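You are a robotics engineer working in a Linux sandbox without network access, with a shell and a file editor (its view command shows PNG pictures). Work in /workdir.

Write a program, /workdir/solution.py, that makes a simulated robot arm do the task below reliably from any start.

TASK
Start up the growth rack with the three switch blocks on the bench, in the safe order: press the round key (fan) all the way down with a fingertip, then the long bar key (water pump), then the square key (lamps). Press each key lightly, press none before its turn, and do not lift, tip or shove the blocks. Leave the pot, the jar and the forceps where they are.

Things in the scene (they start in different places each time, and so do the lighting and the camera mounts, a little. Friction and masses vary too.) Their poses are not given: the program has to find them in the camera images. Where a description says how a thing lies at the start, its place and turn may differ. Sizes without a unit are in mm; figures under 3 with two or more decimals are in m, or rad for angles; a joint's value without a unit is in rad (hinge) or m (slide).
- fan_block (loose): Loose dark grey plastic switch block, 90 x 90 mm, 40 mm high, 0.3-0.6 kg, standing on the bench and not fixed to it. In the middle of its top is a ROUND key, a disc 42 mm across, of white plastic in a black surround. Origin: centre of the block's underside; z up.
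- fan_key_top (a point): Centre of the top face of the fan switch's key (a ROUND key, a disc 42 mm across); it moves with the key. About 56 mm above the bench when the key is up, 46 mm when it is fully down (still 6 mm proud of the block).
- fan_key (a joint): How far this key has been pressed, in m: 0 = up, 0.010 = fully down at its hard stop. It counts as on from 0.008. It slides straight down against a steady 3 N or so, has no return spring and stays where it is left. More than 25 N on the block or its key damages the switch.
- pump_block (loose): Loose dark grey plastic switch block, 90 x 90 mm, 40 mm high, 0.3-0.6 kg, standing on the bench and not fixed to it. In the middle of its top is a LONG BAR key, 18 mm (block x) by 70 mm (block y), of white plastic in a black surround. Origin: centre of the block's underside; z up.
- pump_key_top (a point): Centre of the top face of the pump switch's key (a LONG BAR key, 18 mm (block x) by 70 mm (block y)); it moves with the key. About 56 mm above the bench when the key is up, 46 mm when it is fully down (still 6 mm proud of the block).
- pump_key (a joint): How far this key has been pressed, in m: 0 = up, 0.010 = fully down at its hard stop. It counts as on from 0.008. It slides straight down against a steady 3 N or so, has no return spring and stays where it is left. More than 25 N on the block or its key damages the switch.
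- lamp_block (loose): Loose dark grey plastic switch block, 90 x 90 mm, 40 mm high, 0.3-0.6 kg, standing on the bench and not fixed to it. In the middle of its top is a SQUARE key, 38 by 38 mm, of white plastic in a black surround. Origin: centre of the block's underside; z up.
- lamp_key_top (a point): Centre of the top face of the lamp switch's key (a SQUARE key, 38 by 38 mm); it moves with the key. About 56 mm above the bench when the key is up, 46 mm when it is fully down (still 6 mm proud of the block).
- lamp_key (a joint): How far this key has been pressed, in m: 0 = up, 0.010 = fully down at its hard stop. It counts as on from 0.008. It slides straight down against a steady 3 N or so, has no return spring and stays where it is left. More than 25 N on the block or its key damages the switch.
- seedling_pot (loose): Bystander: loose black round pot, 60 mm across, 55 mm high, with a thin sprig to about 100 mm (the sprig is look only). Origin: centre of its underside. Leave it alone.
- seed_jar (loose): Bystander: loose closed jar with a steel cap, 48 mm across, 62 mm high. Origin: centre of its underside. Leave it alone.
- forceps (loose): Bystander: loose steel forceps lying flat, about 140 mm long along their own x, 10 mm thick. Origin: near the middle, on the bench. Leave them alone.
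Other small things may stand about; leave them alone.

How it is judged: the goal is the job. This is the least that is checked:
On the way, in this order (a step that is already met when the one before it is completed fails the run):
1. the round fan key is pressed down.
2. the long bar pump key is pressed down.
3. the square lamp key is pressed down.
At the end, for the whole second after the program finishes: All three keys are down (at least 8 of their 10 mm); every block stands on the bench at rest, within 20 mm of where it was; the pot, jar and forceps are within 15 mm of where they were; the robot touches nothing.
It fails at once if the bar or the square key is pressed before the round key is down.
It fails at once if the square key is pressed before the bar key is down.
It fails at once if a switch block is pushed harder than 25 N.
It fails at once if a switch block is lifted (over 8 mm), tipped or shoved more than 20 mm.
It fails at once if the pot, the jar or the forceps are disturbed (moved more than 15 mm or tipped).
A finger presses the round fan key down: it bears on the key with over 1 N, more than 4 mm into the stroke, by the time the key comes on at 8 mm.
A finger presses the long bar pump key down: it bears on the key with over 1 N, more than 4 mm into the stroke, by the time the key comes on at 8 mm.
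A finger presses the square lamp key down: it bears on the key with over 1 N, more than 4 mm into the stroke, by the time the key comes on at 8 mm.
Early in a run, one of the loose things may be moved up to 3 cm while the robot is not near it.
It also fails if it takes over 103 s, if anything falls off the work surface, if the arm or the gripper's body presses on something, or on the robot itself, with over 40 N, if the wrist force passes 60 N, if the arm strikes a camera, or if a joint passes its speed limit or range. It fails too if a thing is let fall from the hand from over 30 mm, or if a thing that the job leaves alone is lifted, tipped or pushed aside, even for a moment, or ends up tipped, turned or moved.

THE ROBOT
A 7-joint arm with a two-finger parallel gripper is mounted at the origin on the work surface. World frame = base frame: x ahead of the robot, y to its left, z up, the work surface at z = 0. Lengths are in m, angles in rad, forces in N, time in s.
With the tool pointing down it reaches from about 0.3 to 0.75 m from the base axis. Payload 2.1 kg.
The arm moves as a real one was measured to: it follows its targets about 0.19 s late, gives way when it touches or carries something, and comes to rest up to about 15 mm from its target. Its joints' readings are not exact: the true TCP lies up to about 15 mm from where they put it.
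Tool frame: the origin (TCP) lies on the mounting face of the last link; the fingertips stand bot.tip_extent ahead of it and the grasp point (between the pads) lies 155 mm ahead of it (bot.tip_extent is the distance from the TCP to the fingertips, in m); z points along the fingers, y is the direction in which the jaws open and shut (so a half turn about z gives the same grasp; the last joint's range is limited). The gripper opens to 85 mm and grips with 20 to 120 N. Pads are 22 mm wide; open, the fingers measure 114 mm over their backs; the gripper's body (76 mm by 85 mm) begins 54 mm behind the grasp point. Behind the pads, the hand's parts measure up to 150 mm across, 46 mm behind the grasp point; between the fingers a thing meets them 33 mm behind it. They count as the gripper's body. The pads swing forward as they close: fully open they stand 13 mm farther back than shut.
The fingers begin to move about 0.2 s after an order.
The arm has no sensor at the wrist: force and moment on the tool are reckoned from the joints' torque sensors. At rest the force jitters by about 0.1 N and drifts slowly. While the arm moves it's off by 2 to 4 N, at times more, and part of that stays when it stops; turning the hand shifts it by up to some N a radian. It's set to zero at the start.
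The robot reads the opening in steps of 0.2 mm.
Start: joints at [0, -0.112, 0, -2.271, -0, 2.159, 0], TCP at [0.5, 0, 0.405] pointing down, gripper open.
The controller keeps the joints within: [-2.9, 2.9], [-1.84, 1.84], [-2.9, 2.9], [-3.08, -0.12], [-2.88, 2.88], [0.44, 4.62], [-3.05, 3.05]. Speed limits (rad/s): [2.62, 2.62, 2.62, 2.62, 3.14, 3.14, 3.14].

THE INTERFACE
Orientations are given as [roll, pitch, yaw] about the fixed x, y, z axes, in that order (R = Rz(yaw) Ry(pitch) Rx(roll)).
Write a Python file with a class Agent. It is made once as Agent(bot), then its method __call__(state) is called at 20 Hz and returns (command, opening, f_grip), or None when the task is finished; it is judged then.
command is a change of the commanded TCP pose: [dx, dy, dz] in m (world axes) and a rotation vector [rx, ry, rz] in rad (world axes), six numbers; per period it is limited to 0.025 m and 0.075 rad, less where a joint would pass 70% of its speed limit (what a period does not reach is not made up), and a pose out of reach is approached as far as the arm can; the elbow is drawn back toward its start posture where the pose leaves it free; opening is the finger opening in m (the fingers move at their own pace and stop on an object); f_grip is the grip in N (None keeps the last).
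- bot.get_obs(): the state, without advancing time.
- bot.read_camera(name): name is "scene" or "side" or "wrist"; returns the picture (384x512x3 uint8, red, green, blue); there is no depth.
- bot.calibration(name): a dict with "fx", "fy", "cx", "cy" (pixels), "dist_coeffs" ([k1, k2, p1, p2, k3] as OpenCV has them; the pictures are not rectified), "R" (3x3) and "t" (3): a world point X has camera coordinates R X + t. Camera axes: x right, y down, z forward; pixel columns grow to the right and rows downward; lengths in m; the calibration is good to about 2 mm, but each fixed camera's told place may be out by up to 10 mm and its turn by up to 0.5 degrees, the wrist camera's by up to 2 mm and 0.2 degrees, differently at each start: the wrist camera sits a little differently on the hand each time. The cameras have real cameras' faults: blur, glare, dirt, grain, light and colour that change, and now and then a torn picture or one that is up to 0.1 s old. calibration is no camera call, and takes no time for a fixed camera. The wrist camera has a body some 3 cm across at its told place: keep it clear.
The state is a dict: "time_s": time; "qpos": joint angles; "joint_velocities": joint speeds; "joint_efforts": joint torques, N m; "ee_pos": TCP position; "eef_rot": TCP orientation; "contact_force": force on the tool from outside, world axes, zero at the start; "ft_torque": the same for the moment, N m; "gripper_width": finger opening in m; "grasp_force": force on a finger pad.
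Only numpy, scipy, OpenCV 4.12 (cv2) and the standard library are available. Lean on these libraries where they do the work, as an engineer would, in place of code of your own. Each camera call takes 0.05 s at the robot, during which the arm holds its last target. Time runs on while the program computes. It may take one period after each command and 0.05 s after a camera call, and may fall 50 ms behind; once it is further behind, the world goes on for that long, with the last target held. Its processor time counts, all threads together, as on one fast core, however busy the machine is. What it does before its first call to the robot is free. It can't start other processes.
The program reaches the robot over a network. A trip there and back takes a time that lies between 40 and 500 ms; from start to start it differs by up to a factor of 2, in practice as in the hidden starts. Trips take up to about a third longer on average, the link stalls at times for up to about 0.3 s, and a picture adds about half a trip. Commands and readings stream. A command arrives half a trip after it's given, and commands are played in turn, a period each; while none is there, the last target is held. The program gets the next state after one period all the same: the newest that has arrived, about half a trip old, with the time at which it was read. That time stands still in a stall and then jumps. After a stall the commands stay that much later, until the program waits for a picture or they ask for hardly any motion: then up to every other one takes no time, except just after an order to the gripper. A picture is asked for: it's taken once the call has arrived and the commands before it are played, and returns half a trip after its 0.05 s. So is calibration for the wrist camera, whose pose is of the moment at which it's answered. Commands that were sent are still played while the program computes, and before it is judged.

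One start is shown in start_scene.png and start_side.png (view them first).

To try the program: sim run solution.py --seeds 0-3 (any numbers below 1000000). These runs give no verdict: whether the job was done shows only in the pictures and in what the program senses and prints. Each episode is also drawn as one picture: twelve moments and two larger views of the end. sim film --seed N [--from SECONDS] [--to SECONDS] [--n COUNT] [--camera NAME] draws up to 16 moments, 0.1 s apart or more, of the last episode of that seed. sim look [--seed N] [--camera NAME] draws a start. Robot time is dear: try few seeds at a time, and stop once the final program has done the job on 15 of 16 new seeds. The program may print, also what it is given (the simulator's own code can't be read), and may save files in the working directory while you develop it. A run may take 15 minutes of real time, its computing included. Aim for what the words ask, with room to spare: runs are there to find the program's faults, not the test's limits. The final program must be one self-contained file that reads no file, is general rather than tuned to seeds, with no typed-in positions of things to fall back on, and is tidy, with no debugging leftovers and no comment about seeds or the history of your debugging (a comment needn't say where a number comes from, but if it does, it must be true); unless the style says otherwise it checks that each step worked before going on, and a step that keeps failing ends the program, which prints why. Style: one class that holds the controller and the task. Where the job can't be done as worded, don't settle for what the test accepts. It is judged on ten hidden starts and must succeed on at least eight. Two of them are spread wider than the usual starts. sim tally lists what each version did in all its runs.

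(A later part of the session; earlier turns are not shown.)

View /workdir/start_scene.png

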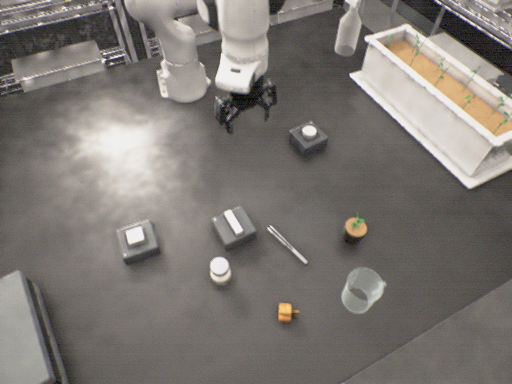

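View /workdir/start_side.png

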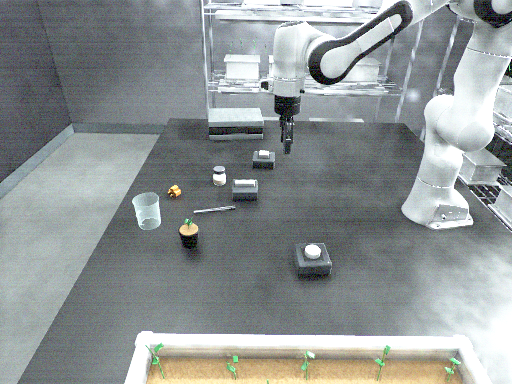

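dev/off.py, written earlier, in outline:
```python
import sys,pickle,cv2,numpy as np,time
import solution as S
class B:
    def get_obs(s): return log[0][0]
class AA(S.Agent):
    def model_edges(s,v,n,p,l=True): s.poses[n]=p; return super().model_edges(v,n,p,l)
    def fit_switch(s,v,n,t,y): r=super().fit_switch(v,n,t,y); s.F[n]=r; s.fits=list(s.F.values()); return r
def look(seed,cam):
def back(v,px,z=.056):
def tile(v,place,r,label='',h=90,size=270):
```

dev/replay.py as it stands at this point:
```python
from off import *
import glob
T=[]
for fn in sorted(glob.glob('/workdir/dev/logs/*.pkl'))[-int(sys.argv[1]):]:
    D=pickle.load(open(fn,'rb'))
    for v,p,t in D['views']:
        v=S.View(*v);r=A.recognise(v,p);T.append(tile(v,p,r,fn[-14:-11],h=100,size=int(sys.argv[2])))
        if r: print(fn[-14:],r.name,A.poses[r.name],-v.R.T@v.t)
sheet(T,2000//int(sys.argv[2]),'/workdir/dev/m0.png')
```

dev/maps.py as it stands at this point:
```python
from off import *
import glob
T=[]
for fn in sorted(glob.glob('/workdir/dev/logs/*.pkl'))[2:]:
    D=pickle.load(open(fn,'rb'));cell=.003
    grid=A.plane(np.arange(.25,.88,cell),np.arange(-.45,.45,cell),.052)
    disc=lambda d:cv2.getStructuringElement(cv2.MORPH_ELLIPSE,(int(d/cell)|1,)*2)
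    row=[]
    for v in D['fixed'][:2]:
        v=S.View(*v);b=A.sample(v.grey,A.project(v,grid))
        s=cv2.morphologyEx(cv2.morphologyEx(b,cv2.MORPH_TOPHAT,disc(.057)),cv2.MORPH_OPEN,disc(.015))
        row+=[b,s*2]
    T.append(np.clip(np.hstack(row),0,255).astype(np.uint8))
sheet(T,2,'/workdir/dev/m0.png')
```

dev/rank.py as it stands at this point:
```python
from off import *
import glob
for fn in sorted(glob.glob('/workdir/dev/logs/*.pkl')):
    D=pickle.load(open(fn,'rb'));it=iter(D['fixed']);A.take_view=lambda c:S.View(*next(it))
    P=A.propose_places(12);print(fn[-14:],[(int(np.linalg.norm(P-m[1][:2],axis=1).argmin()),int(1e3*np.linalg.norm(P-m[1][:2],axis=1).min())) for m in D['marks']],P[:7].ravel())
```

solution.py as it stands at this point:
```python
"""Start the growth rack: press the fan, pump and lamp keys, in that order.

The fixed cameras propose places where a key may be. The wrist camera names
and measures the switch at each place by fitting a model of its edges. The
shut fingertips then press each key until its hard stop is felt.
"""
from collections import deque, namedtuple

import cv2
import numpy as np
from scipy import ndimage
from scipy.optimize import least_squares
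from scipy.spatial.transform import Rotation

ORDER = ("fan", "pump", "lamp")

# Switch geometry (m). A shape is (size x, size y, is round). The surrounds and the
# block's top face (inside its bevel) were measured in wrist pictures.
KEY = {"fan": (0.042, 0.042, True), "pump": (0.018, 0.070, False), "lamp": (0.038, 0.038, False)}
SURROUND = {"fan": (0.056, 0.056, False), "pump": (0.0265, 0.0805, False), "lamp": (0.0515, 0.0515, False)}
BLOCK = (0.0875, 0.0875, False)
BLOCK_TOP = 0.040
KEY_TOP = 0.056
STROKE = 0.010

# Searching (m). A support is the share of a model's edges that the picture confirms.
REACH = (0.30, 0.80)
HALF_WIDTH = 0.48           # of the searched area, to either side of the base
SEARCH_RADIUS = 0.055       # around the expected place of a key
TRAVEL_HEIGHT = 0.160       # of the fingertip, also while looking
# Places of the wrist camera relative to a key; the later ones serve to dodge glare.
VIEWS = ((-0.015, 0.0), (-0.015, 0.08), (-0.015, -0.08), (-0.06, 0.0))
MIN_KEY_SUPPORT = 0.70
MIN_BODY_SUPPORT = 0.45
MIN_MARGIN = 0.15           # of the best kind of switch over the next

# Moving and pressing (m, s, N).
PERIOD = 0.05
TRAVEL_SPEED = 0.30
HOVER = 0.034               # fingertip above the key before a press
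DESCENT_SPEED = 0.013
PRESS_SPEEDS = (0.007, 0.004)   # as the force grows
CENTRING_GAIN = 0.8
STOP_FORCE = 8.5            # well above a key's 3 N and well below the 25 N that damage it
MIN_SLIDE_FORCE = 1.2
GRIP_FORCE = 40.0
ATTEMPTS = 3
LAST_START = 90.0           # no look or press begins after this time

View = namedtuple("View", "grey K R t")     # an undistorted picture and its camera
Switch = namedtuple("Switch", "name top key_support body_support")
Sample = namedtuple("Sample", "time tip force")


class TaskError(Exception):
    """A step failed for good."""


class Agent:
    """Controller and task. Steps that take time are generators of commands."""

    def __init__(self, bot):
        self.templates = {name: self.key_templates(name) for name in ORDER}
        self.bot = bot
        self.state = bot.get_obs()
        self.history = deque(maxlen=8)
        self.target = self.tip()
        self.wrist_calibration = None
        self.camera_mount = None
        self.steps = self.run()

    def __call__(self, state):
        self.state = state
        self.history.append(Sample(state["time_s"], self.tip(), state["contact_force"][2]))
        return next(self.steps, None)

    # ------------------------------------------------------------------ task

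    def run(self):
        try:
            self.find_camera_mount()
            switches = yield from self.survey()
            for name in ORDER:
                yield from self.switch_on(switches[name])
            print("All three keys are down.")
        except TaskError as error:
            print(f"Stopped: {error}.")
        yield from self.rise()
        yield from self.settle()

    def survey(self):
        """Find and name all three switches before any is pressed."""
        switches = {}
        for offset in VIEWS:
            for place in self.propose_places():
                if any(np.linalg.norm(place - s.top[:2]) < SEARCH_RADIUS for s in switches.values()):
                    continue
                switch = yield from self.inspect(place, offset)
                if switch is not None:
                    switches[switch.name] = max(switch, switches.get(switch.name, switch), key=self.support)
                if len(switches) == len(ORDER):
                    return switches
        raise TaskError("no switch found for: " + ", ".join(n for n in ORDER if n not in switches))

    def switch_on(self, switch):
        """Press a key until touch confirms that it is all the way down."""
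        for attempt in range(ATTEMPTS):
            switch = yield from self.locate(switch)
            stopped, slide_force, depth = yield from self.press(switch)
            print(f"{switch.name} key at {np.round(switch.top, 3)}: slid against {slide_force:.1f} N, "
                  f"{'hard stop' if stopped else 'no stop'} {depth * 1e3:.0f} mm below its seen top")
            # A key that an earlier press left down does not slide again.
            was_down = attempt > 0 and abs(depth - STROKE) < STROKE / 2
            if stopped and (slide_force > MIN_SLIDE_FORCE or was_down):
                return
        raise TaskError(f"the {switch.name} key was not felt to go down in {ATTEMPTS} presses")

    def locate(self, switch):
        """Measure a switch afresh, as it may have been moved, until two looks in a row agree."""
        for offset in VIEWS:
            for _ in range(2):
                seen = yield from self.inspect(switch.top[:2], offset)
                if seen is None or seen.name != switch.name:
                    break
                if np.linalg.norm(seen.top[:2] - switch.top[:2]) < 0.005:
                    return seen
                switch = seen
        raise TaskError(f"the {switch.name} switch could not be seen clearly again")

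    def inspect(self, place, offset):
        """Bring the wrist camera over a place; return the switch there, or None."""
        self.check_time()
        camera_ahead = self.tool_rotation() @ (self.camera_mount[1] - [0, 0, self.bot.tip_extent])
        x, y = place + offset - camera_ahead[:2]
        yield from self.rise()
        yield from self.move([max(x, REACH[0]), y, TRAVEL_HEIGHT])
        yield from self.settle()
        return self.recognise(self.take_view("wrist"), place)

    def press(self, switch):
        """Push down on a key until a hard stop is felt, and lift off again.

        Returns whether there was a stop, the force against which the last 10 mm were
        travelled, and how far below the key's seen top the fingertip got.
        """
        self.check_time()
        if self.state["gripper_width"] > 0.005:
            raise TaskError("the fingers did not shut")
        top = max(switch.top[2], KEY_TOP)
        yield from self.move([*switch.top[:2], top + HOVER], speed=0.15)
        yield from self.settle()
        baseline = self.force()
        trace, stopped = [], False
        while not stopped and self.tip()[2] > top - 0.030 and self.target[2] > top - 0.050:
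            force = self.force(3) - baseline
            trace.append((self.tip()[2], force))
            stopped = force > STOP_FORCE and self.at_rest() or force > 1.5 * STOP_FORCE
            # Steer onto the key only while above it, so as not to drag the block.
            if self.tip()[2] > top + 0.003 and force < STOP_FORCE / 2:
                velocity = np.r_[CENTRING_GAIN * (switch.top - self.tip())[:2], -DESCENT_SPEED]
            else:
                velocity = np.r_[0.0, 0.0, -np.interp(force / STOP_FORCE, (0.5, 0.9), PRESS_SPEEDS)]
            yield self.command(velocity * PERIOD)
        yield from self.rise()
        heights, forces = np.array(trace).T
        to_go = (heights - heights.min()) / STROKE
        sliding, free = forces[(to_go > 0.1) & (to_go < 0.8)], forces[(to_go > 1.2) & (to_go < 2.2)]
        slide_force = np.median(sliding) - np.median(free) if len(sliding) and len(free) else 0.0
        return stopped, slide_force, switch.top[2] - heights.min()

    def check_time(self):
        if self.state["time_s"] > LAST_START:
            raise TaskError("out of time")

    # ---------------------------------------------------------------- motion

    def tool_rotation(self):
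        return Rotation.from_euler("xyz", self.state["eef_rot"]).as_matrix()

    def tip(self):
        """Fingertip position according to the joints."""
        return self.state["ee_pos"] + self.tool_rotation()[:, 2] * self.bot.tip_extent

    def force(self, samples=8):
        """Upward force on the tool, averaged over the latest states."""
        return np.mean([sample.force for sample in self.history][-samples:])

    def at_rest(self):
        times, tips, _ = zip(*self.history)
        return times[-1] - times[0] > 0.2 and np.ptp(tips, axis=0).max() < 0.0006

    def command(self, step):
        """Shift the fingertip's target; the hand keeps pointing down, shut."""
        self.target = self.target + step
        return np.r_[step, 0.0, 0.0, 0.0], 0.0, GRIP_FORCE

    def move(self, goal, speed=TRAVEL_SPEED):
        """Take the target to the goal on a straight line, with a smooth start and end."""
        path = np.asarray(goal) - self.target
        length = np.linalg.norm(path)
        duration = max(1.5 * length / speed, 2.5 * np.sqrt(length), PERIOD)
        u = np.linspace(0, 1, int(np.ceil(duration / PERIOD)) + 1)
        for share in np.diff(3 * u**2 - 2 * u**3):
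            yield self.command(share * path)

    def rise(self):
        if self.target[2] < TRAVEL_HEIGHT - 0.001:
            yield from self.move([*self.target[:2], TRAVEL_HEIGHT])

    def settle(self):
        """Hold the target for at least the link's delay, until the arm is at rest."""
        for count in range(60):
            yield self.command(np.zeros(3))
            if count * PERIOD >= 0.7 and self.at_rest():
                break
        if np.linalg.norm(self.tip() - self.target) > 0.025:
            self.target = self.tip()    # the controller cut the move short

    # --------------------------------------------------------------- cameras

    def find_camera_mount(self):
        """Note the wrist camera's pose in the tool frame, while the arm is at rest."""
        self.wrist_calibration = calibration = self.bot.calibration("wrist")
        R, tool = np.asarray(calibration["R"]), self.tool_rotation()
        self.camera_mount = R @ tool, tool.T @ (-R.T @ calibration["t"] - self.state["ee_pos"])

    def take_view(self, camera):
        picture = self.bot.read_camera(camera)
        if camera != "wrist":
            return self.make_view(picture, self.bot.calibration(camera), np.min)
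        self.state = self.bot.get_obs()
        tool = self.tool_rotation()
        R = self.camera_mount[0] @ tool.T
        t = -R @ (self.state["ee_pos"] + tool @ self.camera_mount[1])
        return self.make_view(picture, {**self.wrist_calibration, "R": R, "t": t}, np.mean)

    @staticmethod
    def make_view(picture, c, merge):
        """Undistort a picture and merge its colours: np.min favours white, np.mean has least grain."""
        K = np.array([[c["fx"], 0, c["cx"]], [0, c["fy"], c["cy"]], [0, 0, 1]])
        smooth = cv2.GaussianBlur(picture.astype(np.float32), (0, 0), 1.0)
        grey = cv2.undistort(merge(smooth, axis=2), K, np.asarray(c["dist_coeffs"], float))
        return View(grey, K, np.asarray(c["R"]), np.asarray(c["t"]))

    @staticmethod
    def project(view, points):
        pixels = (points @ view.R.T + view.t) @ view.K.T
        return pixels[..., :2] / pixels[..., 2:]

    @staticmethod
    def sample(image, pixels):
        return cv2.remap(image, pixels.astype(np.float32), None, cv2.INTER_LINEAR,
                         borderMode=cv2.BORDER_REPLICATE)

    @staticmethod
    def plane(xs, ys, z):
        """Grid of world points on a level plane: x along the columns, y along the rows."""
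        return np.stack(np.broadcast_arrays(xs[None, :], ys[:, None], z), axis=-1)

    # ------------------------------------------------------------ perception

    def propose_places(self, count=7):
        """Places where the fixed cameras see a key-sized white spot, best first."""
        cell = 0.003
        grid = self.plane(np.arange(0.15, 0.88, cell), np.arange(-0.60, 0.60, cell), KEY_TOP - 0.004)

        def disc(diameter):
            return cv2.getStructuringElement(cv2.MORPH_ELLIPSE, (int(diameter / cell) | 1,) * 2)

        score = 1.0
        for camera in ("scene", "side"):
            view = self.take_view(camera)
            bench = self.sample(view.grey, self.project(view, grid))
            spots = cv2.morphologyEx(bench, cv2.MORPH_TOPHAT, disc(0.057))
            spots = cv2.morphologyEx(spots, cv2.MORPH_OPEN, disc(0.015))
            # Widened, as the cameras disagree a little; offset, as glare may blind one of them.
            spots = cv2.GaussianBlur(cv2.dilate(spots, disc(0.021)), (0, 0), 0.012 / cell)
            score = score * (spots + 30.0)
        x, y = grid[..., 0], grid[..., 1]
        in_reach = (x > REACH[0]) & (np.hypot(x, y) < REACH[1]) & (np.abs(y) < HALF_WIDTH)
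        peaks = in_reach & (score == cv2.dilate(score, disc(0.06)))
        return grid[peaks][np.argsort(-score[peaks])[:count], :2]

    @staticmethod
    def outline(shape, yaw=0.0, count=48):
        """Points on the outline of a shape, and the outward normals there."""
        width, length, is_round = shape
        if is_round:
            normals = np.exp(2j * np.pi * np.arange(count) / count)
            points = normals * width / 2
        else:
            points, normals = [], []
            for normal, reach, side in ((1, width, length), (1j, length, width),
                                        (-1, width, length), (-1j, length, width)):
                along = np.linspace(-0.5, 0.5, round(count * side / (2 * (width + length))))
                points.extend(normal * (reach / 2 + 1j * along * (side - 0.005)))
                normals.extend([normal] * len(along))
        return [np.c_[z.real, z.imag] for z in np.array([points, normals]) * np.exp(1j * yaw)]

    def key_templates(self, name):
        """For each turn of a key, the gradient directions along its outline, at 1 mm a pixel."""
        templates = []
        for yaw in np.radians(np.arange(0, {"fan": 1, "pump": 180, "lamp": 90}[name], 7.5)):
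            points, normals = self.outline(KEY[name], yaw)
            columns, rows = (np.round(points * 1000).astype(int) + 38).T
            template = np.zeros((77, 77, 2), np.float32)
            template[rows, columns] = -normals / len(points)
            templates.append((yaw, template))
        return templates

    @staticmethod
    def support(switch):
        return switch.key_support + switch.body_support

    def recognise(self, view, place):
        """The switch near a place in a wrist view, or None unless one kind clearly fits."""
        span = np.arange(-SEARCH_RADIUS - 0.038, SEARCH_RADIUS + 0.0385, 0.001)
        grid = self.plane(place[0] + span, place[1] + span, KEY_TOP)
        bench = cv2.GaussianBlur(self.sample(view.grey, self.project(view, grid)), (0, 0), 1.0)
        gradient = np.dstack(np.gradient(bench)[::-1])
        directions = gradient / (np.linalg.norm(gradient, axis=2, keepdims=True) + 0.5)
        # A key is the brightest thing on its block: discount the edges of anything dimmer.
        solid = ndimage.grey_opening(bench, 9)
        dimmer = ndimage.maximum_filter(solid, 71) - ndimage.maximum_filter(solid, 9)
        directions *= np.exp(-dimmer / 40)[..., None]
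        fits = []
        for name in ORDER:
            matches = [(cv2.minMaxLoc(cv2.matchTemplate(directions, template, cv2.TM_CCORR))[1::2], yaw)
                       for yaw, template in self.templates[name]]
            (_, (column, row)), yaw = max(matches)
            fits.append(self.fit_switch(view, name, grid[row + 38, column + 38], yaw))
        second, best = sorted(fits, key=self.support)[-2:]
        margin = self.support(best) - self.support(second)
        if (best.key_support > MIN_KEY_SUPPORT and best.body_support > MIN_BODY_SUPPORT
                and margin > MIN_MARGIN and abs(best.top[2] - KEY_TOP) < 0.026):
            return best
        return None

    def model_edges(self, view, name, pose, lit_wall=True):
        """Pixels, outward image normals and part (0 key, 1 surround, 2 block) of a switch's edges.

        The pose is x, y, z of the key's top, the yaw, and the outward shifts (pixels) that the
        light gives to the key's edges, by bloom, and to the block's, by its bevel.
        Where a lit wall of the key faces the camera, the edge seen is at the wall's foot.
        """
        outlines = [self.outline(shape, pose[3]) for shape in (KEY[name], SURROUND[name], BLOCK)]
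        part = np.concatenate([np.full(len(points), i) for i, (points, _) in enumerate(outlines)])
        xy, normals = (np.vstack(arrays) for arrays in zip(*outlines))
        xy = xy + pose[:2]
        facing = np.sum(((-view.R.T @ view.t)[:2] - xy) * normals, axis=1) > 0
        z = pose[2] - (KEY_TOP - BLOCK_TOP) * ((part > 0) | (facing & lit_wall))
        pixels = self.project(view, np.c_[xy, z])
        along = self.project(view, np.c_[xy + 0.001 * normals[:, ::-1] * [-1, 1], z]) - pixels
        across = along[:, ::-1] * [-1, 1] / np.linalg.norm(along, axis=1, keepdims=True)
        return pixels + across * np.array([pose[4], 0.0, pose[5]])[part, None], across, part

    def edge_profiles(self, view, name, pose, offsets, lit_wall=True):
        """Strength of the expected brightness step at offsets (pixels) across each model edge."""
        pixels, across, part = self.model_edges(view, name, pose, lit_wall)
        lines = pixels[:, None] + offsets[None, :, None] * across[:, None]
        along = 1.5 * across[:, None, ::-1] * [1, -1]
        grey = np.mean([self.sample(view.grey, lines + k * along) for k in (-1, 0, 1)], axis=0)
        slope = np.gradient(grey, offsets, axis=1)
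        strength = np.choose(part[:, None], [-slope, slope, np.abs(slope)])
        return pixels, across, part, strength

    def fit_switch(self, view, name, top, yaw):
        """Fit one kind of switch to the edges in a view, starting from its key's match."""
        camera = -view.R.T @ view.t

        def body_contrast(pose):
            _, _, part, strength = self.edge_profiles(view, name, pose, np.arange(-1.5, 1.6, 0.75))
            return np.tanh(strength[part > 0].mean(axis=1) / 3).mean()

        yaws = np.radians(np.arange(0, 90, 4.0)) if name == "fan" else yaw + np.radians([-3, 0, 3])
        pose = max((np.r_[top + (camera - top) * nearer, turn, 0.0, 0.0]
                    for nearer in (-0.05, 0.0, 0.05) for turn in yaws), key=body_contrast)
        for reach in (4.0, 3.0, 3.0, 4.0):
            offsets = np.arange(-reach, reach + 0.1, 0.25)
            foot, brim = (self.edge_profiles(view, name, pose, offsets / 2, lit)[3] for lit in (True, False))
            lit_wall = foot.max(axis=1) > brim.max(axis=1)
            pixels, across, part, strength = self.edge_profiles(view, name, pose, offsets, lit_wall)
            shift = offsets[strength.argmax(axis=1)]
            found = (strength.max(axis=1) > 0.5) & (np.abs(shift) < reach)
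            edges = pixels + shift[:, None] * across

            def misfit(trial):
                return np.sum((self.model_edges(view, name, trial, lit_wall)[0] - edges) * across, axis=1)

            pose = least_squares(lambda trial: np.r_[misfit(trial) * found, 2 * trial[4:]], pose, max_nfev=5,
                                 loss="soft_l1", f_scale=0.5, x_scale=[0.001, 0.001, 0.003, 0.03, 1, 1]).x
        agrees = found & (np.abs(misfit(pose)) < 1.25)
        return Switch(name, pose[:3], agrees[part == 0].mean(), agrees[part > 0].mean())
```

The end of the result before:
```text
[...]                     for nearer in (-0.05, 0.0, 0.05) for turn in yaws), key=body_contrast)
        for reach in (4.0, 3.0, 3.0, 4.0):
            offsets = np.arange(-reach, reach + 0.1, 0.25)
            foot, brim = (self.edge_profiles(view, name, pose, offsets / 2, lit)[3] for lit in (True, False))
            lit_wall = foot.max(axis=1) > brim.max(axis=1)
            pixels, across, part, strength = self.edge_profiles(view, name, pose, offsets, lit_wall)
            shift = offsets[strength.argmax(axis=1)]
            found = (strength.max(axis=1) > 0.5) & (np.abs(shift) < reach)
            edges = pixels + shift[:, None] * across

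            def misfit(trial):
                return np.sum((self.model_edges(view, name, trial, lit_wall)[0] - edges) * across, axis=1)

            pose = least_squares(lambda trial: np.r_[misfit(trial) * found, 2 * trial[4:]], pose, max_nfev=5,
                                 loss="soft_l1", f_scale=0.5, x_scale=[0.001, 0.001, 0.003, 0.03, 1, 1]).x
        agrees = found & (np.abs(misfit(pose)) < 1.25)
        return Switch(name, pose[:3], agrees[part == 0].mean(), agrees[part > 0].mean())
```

```bash
cd /workdir; python3 - <<'E'
s=open('solution.py').read()
def rep(a,b):
    global s
    assert s.count(a)==1,a
    s=s.replace(a,b)
rep("force > STOP_FORCE and self.at_rest() or","(force > STOP_FORCE and self.at_rest()) or")
rep("MIN_KEY_SUPPORT = 0.70","TEMPLATE_HALF = 38          # half the side of a key's template, in pixels of 1 mm\nMAX_HEIGHT_ERROR = 0.026\nMIN_KEY_SUPPORT = 0.70")
rep("astype(int) + 38)","astype(int) + TEMPLATE_HALF)")
rep("np.zeros((77, 77, 2), np.float32)","np.zeros((2 * TEMPLATE_HALF + 1, 2 * TEMPLATE_HALF + 1, 2), np.float32)")
rep("        span = np.arange(-SEARCH_RADIUS - 0.038, SEARCH_RADIUS + 0.0385, 0.001)\n","        half = round(SEARCH_RADIUS * 1000) + TEMPLATE_HALF\n        span = np.arange(-half, half + 1) / 1000\n")
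rep("grid[row + 38, column + 38]","grid[row + TEMPLATE_HALF, column + TEMPLATE_HALF]")
rep("KEY_TOP) < 0.026","KEY_TOP) < MAX_HEIGHT_ERROR")
rep("Hold the target for at least the link's delay, until the arm is at rest.","Hold the target long enough for the readings to catch up, and until the arm is at rest.")
open('solution.py','w').write(s)
E
cat > dev/fuzz.py <<'E'
from off import *
import glob
rng=np.random.default_rng(0)
for im in(np.zeros((384,512,3),np.uint8),np.full((384,512,3),255,np.uint8),rng.integers(0,255,(384,512,3),dtype=np.uint8)):
    print(A.recognise(A.make_view(im,CAL['wrist'],np.mean),np.array([.55,0])))
ok=no=bad=0
for fn in sorted(glob.glob('/workdir/dev/logs/*.pkl')):
    D=pickle.load(open(fn,'rb'));truth={m[0]:m[1] for m in D['marks']}
    for v,p,t in D['views']:
      for k in range(3):
        r=A.recognise(S.View(*v),p+rng.uniform(-.09,.09,2))
        if r is None: no+=1
        elif np.linalg.norm(r.top[:2]-truth[r.name][:2])<.005: ok+=1
        else: bad+=1;print(fn,r,truth[r.name])
print(ok,no,bad)
E
(cd dev; python3 fuzz.py) && sim run solution.py --seeds 1000-1003
```

```text
None
None
None
/workdir/dev/logs/000_597000.pkl Switch(name='pump', top=array([ 0.6309, -0.284 ,  0.0656]), key_support=np.float64(0.7083333333333334), body_support=np.float64(0.5416666666666666)) [ 0.6248 -0.2846  0.0488]
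/workdir/dev/logs/007_453000.pkl Switch(name='pump', top=array([ 0.4724, -0.171 ,  0.0668]), key_support=np.float64(0.7291666666666666), body_support=np.float64(0.5416666666666666)) [ 0.4583 -0.1694  0.0613]
/workdir/dev/logs/007_453000.pkl Switch(name='pump', top=array([ 0.2563, -0.4023,  0.0539]), key_support=np.float64(0.75), body_support=np.float64(0.5520833333333334)) [ 0.4583 -0.1694  0.0613]
/workdir/dev/logs/009_543000.pkl Switch(name='pump', top=array([ 0.395 , -0.3822,  0.0608]), key_support=np.float64(0.7083333333333334), body_support=np.float64(0.4583333333333333)) [ 0.4102 -0.3689  0.0586]
95 138 4
seed 1000: ran (55.74 s, 1.55 s of it while the program computed)
  peaks (forces smoothed over 0.04 s; joint_speed as a share of its limit): {'wrist_N': 12.41, 'joint_speed': 0.2}
  printed:
    fan key at [ 0.489 -0.313  0.062]: slid against 2.8 N, hard stop 10 mm below its seen top
    pump key at [ 0.528 -0.026  0.058]: slid against 2.3 N, hard stop 7 mm below its seen top
    lamp key at [0.522 0.326 0.06 ]: slid against 2.8 N, hard stop 9 mm below its seen top
    All three keys are down.
seed 1001: ran (61.96 s, 1.56 s of it while the program computed)
  peaks (forces smoothed over 0.04 s; joint_speed as a share of its limit): {'wrist_N': 10.42, 'joint_speed': 0.19}
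  printed:
    fan key at [ 0.55  -0.103  0.061]: slid against 2.5 N, hard stop 10 mm below its seen top
    pump key at [0.531 0.235 0.059]: slid against 3.4 N, hard stop 7 mm below its seen top
    lamp key at [ 0.387 -0.386  0.064]: slid against 3.4 N, hard stop 12 mm below its seen top
    All three keys are down.
seed 1002: ran (62.43 s, 1.54 s of it while the program computed)
  peaks (forces smoothed over 0.04 s; joint_speed as a share of its limit): {'wrist_N': 12.19, 'joint_speed': 0.27}
  printed:
    fan key at [ 0.573 -0.282  0.063]: slid against 3.1 N, hard stop 11 mm below its seen top
    pump key at [0.512 0.312 0.06 ]: slid against 3.0 N, hard stop 8 mm below its seen top
    lamp key at [ 0.49  -0.036  0.061]: slid against 3.3 N, hard stop 11 mm below its seen top
    All three keys are down.
seed 1003: ran (62.81 s, 1.82 s of it while the program computed)
  peaks (forces smoothed over 0.04 s; joint_speed as a share of its limit): {'wrist_N': 11.26, 'joint_speed': 0.58}
  printed:
    fan key at [0.406 0.234 0.059]: slid against 3.0 N, hard stop 9 mm below its seen top
    pump key at [ 0.528 -0.021  0.058]: slid against 2.8 N, hard stop 7 mm below its seen top
    lamp key at [ 0.653 -0.191  0.062]: slid against 2.4 N, hard stop 10 mm below its seen top
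    All three keys are down.
seed 1000 drawn, picture: /workdir/pics/film_16_1000.png
seed 1001 drawn, picture: /workdir/pics/film_16_1001.png
seed 1002 drawn, picture: /workdir/pics/film_16_1002.png
seed 1003 drawn, picture: /workdir/pics/film_16_1003.png
4 run
```

```bash
cd /workdir; sed -i 's/^MIN_KEY_SUPPORT = 0.70/MIN_KEY_SUPPORT = 0.82/; s/^MIN_BODY_SUPPORT = 0.45/MIN_BODY_SUPPORT = 0.50/' solution.py; cd dev; sed -i 's/range(3)/range(12)/' fuzz.py; python3 fuzz.py; python3 replay.py 11 200 | wc -l; python3 - <<'E'
import glob,pickle
print(sum(len(pickle.load(open(f,'rb'))['views']) for f in glob.glob('/workdir/dev/logs/*')))
E
```

View /workdir/dev/m0.png

```text
None
None
None
/workdir/dev/logs/001_498000.pkl Switch(name='pump', top=array([0.695 , 0.1916, 0.0637]), key_support=np.float64(0.8333333333333334), body_support=np.float64(0.5729166666666666)) [0.6987 0.1969 0.0586]
/workdir/dev/logs/002_414000.pkl Switch(name='pump', top=array([ 0.4781, -0.0697,  0.0564]), key_support=np.float64(0.8541666666666666), body_support=np.float64(0.7395833333333334)) [ 0.4862 -0.071   0.0571]
/workdir/dev/logs/004_504000.pkl Switch(name='pump', top=array([ 0.5359, -0.0666,  0.0625]), key_support=np.float64(0.8541666666666666), body_support=np.float64(0.5833333333333334)) [ 0.5324 -0.0711  0.0589]
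/workdir/dev/logs/006_621000.pkl Switch(name='pump', top=array([0.5457, 0.186 , 0.0594]), key_support=np.float64(0.8333333333333334), body_support=np.float64(0.59375)) [0.5512 0.1788 0.0586]
/workdir/dev/logs/008_564000.pkl Switch(name='pump', top=array([ 0.521 , -0.0265,  0.0622]), key_support=np.float64(0.8333333333333334), body_support=np.float64(0.5520833333333334)) [ 0.5242 -0.0205  0.058 ]
371 572 5
71
79
```

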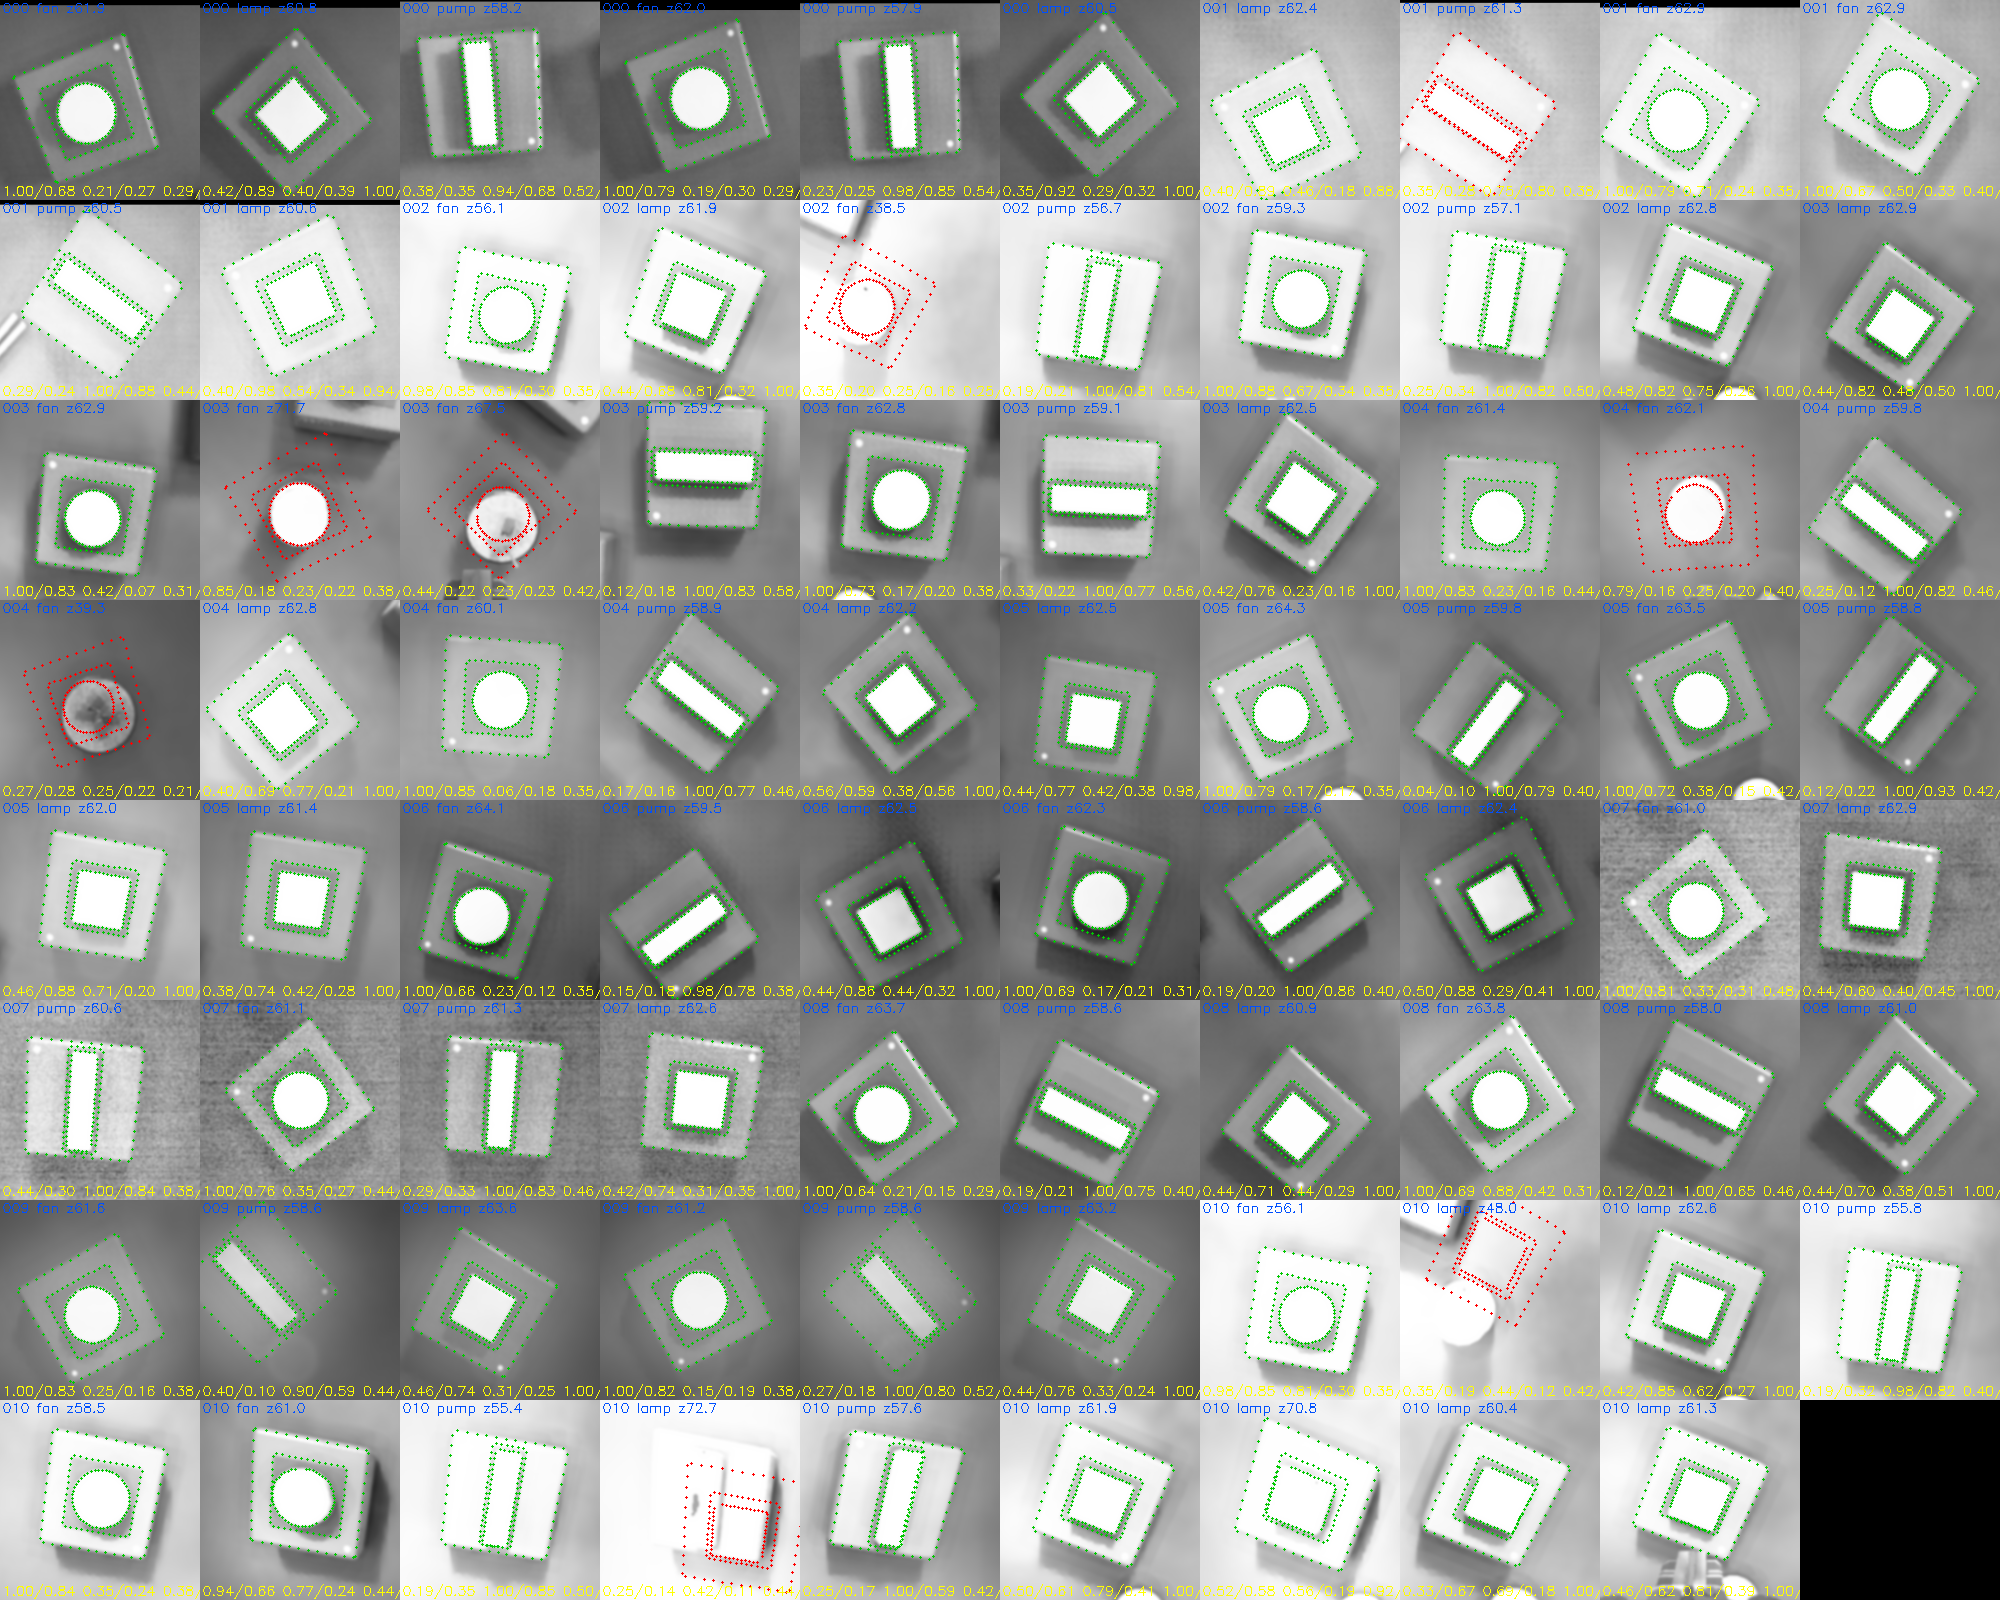

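```bash
cd /workdir; python3 - <<'E'
s=open('solution.py').read()
def rep(a,b):
    global s
    assert s.count(a)==1,a
    s=s.replace(a,b)
rep("MIN_KEY_SUPPORT = 0.82\nMIN_BODY_SUPPORT = 0.50\n","MIN_KEY_SUPPORT = 0.70\nMIN_BODY_SUPPORT = 0.50\nMIN_SUPPORT = 1.40          # of key and body together\n")
rep('''                and margin > MIN_MARGIN and abs(''','''                and self.support(best) > MIN_SUPPORT and margin > MIN_MARGIN
                and abs(''')
open('solution.py','w').write(s)
E
(cd dev; python3 fuzz.py;python3 replay.py 11 200 | wc -l) && sim run solution.py --seeds 2000-2003
```

```text
None
None
None
/workdir/dev/logs/001_498000.pkl Switch(name='pump', top=array([0.695 , 0.1916, 0.0637]), key_support=np.float64(0.8333333333333334), body_support=np.float64(0.5729166666666666)) [0.6987 0.1969 0.0586]
/workdir/dev/logs/002_414000.pkl Switch(name='pump', top=array([ 0.4781, -0.0697,  0.0564]), key_support=np.float64(0.8541666666666666), body_support=np.float64(0.7395833333333334)) [ 0.4862 -0.071   0.0571]
/workdir/dev/logs/004_504000.pkl Switch(name='pump', top=array([ 0.5359, -0.0666,  0.0625]), key_support=np.float64(0.8541666666666666), body_support=np.float64(0.5833333333333334)) [ 0.5324 -0.0711  0.0589]
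/workdir/dev/logs/005_468000.pkl Switch(name='pump', top=array([0.5482, 0.0889, 0.058 ]), key_support=np.float64(0.75), body_support=np.float64(0.65625)) [0.5406 0.0945 0.0588]
/workdir/dev/logs/006_621000.pkl Switch(name='pump', top=array([0.5457, 0.186 , 0.0594]), key_support=np.float64(0.8333333333333334), body_support=np.float64(0.59375)) [0.5512 0.1788 0.0586]
/workdir/dev/logs/006_621000.pkl Switch(name='pump', top=array([0.5458, 0.1858, 0.062 ]), key_support=np.float64(0.8125), body_support=np.float64(0.6458333333333334)) [0.5512 0.1788 0.0586]
/workdir/dev/logs/006_621000.pkl Switch(name='pump', top=array([0.5459, 0.1859, 0.0594]), key_support=np.float64(0.8125), body_support=np.float64(0.6458333333333334)) [0.5512 0.1788 0.0586]
/workdir/dev/logs/007_453000.pkl Switch(name='pump', top=array([ 0.4513, -0.1688,  0.0606]), key_support=np.float64(0.7916666666666666), body_support=np.float64(0.6458333333333334)) [ 0.4583 -0.1694  0.0613]
375 565 8
72
seed 2000: ran (56.74 s, 1.57 s of it while the program computed)
  peaks (forces smoothed over 0.04 s; joint_speed as a share of its limit): {'wrist_N': 10.74, 'joint_speed': 0.37}
  printed:
    fan key at [ 0.497 -0.047  0.061]: slid against 3.2 N, hard stop 11 mm below its seen top
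    pump key at [ 0.619 -0.192  0.059]: slid against 3.6 N, hard stop 7 mm below its seen top
    lamp key at [0.466 0.157 0.062]: slid against 2.3 N, hard stop 11 mm below its seen top
    All three keys are down.
seed 2001: ran (58.28 s, 1.56 s of it while the program computed)
  peaks (forces smoothed over 0.04 s; joint_speed as a share of its limit): {'wrist_N': 12.12, 'joint_speed': 0.18}
  printed:
    fan key at [0.522 0.193 0.06 ]: slid against 2.9 N, hard stop 9 mm below its seen top
    pump key at [0.557 0.032 0.06 ]: slid against 2.0 N, hard stop 8 mm below its seen top
    lamp key at [ 0.571 -0.17   0.062]: slid against 2.6 N, hard stop 10 mm below its seen top
    All three keys are down.
seed 2002: ran (67.69 s, 1.77 s of it while the program computed)
  peaks (forces smoothed over 0.04 s; joint_speed as a share of its limit): {'wrist_N': 10.11, 'joint_speed': 0.53}
  printed:
    fan key at [0.547 0.273 0.061]: slid against 3.6 N, hard stop 10 mm below its seen top
    pump key at [0.498 0.033 0.058]: slid against 2.6 N, hard stop 7 mm below its seen top
    lamp key at [ 0.611 -0.351  0.063]: slid against 3.0 N, hard stop 11 mm below its seen top
    All three keys are down.
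seed 2003: ran (82.06 s, 2.86 s of it while the program computed)
  peaks (forces smoothed over 0.04 s; joint_speed as a share of its limit): {'wrist_N': 8.9, 'joint_speed': 0.51}
  printed:
    fan key at [0.545 0.219 0.06 ]: slid against 2.8 N, hard stop 8 mm below its seen top
    pump key at [ 0.561 -0.333  0.059]: slid against 4.2 N, hard stop 7 mm below its seen top
    lamp key at [ 0.557 -0.069  0.061]: slid against 3.1 N, hard stop 10 mm below its seen top
    All three keys are down.
seed 2000 drawn, picture: /workdir/pics/film_20_2000.png
seed 2001 drawn, picture: /workdir/pics/film_20_2001.png
seed 2002 drawn, picture: /workdir/pics/film_20_2002.png
seed 2003 drawn, picture: /workdir/pics/film_20_2003.png
4 run
```

```bash
cd /workdir; cat solution.py dev/tail.py > dev/logged.py; sim run dev/logged.py --seeds 2003; cd dev; python3 rank.py | tail -1; python3 replay.py 1 330 >/dev/null; cp m0.png m1.png; sed -i 's/\[2:\]/[-1:]/; s/\[:2\]:/[:4]:/; s/sheet(T,2/sheet(T,1/' maps.py; python3 maps.py
```

View /workdir/dev/m1.png

View /workdir/dev/m0.png

```text
seed 2003: ran (82.06 s, 2.86 s of it while the program computed)
  peaks (forces smoothed over 0.04 s; joint_speed as a share of its limit): {'wrist_N': 8.9, 'joint_speed': 0.51}
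  printed:
    t4.9 [0.531 0.225] ('fan', array([0.5451, 0.2191, 0.0598]), 1.0, 0.74)
    t9.9 [ 0.555 -0.315] None
    t14.1 [ 0.552 -0.057] ('lamp', array([ 0.557 , -0.0687,  0.0609]), 1.0, 0.75)
    t18.2 [ 0.735 -0.186] None
    t23.1 [0.678 0.189] None
    t27.1 [0.33  0.165] None
    t32.4 [0.72 0.03] None
    t37.6 [ 0.555 -0.315] ('pump', array([ 0.5617, -0.3346,  0.057 ]), 0.98, 0.61)
    t42.2 [0.545 0.219] ('fan', array([0.5451, 0.2192, 0.0599]), 1.0, 0.76)
    fan key at [0.545 0.219 0.06 ]: slid against 2.8 N, hard stop 8 mm below its seen top
    t56.8 [ 0.562 -0.335] ('pump', array([ 0.5614, -0.3333,  0.0593]), 0.88, 0.56)
    pump key at [ 0.561 -0.333  0.059]: slid against 4.2 N, hard stop 7 mm below its seen top
    t69.7 [ 0.557 -0.069] ('lamp', array([ 0.557 , -0.0689,  0.0612]), 1.0, 0.67)
    lamp key at [ 0.557 -0.069  0.061]: slid against 3.1 N, hard stop 10 mm below its seen top
    All three keys are down.
    /workdir/dev/logs/011_531000.pkl
seed 2003 drawn, picture: /workdir/pics/film_21_2003.png
1 run
011_531000.pkl [(0, 15), (1, 19), (2, 12)] [ 0.531  0.225  0.555 -0.315  0.552 -0.057  0.735 -0.186  0.678  0.189  0.33   0.165  0.72   0.03 ]
```

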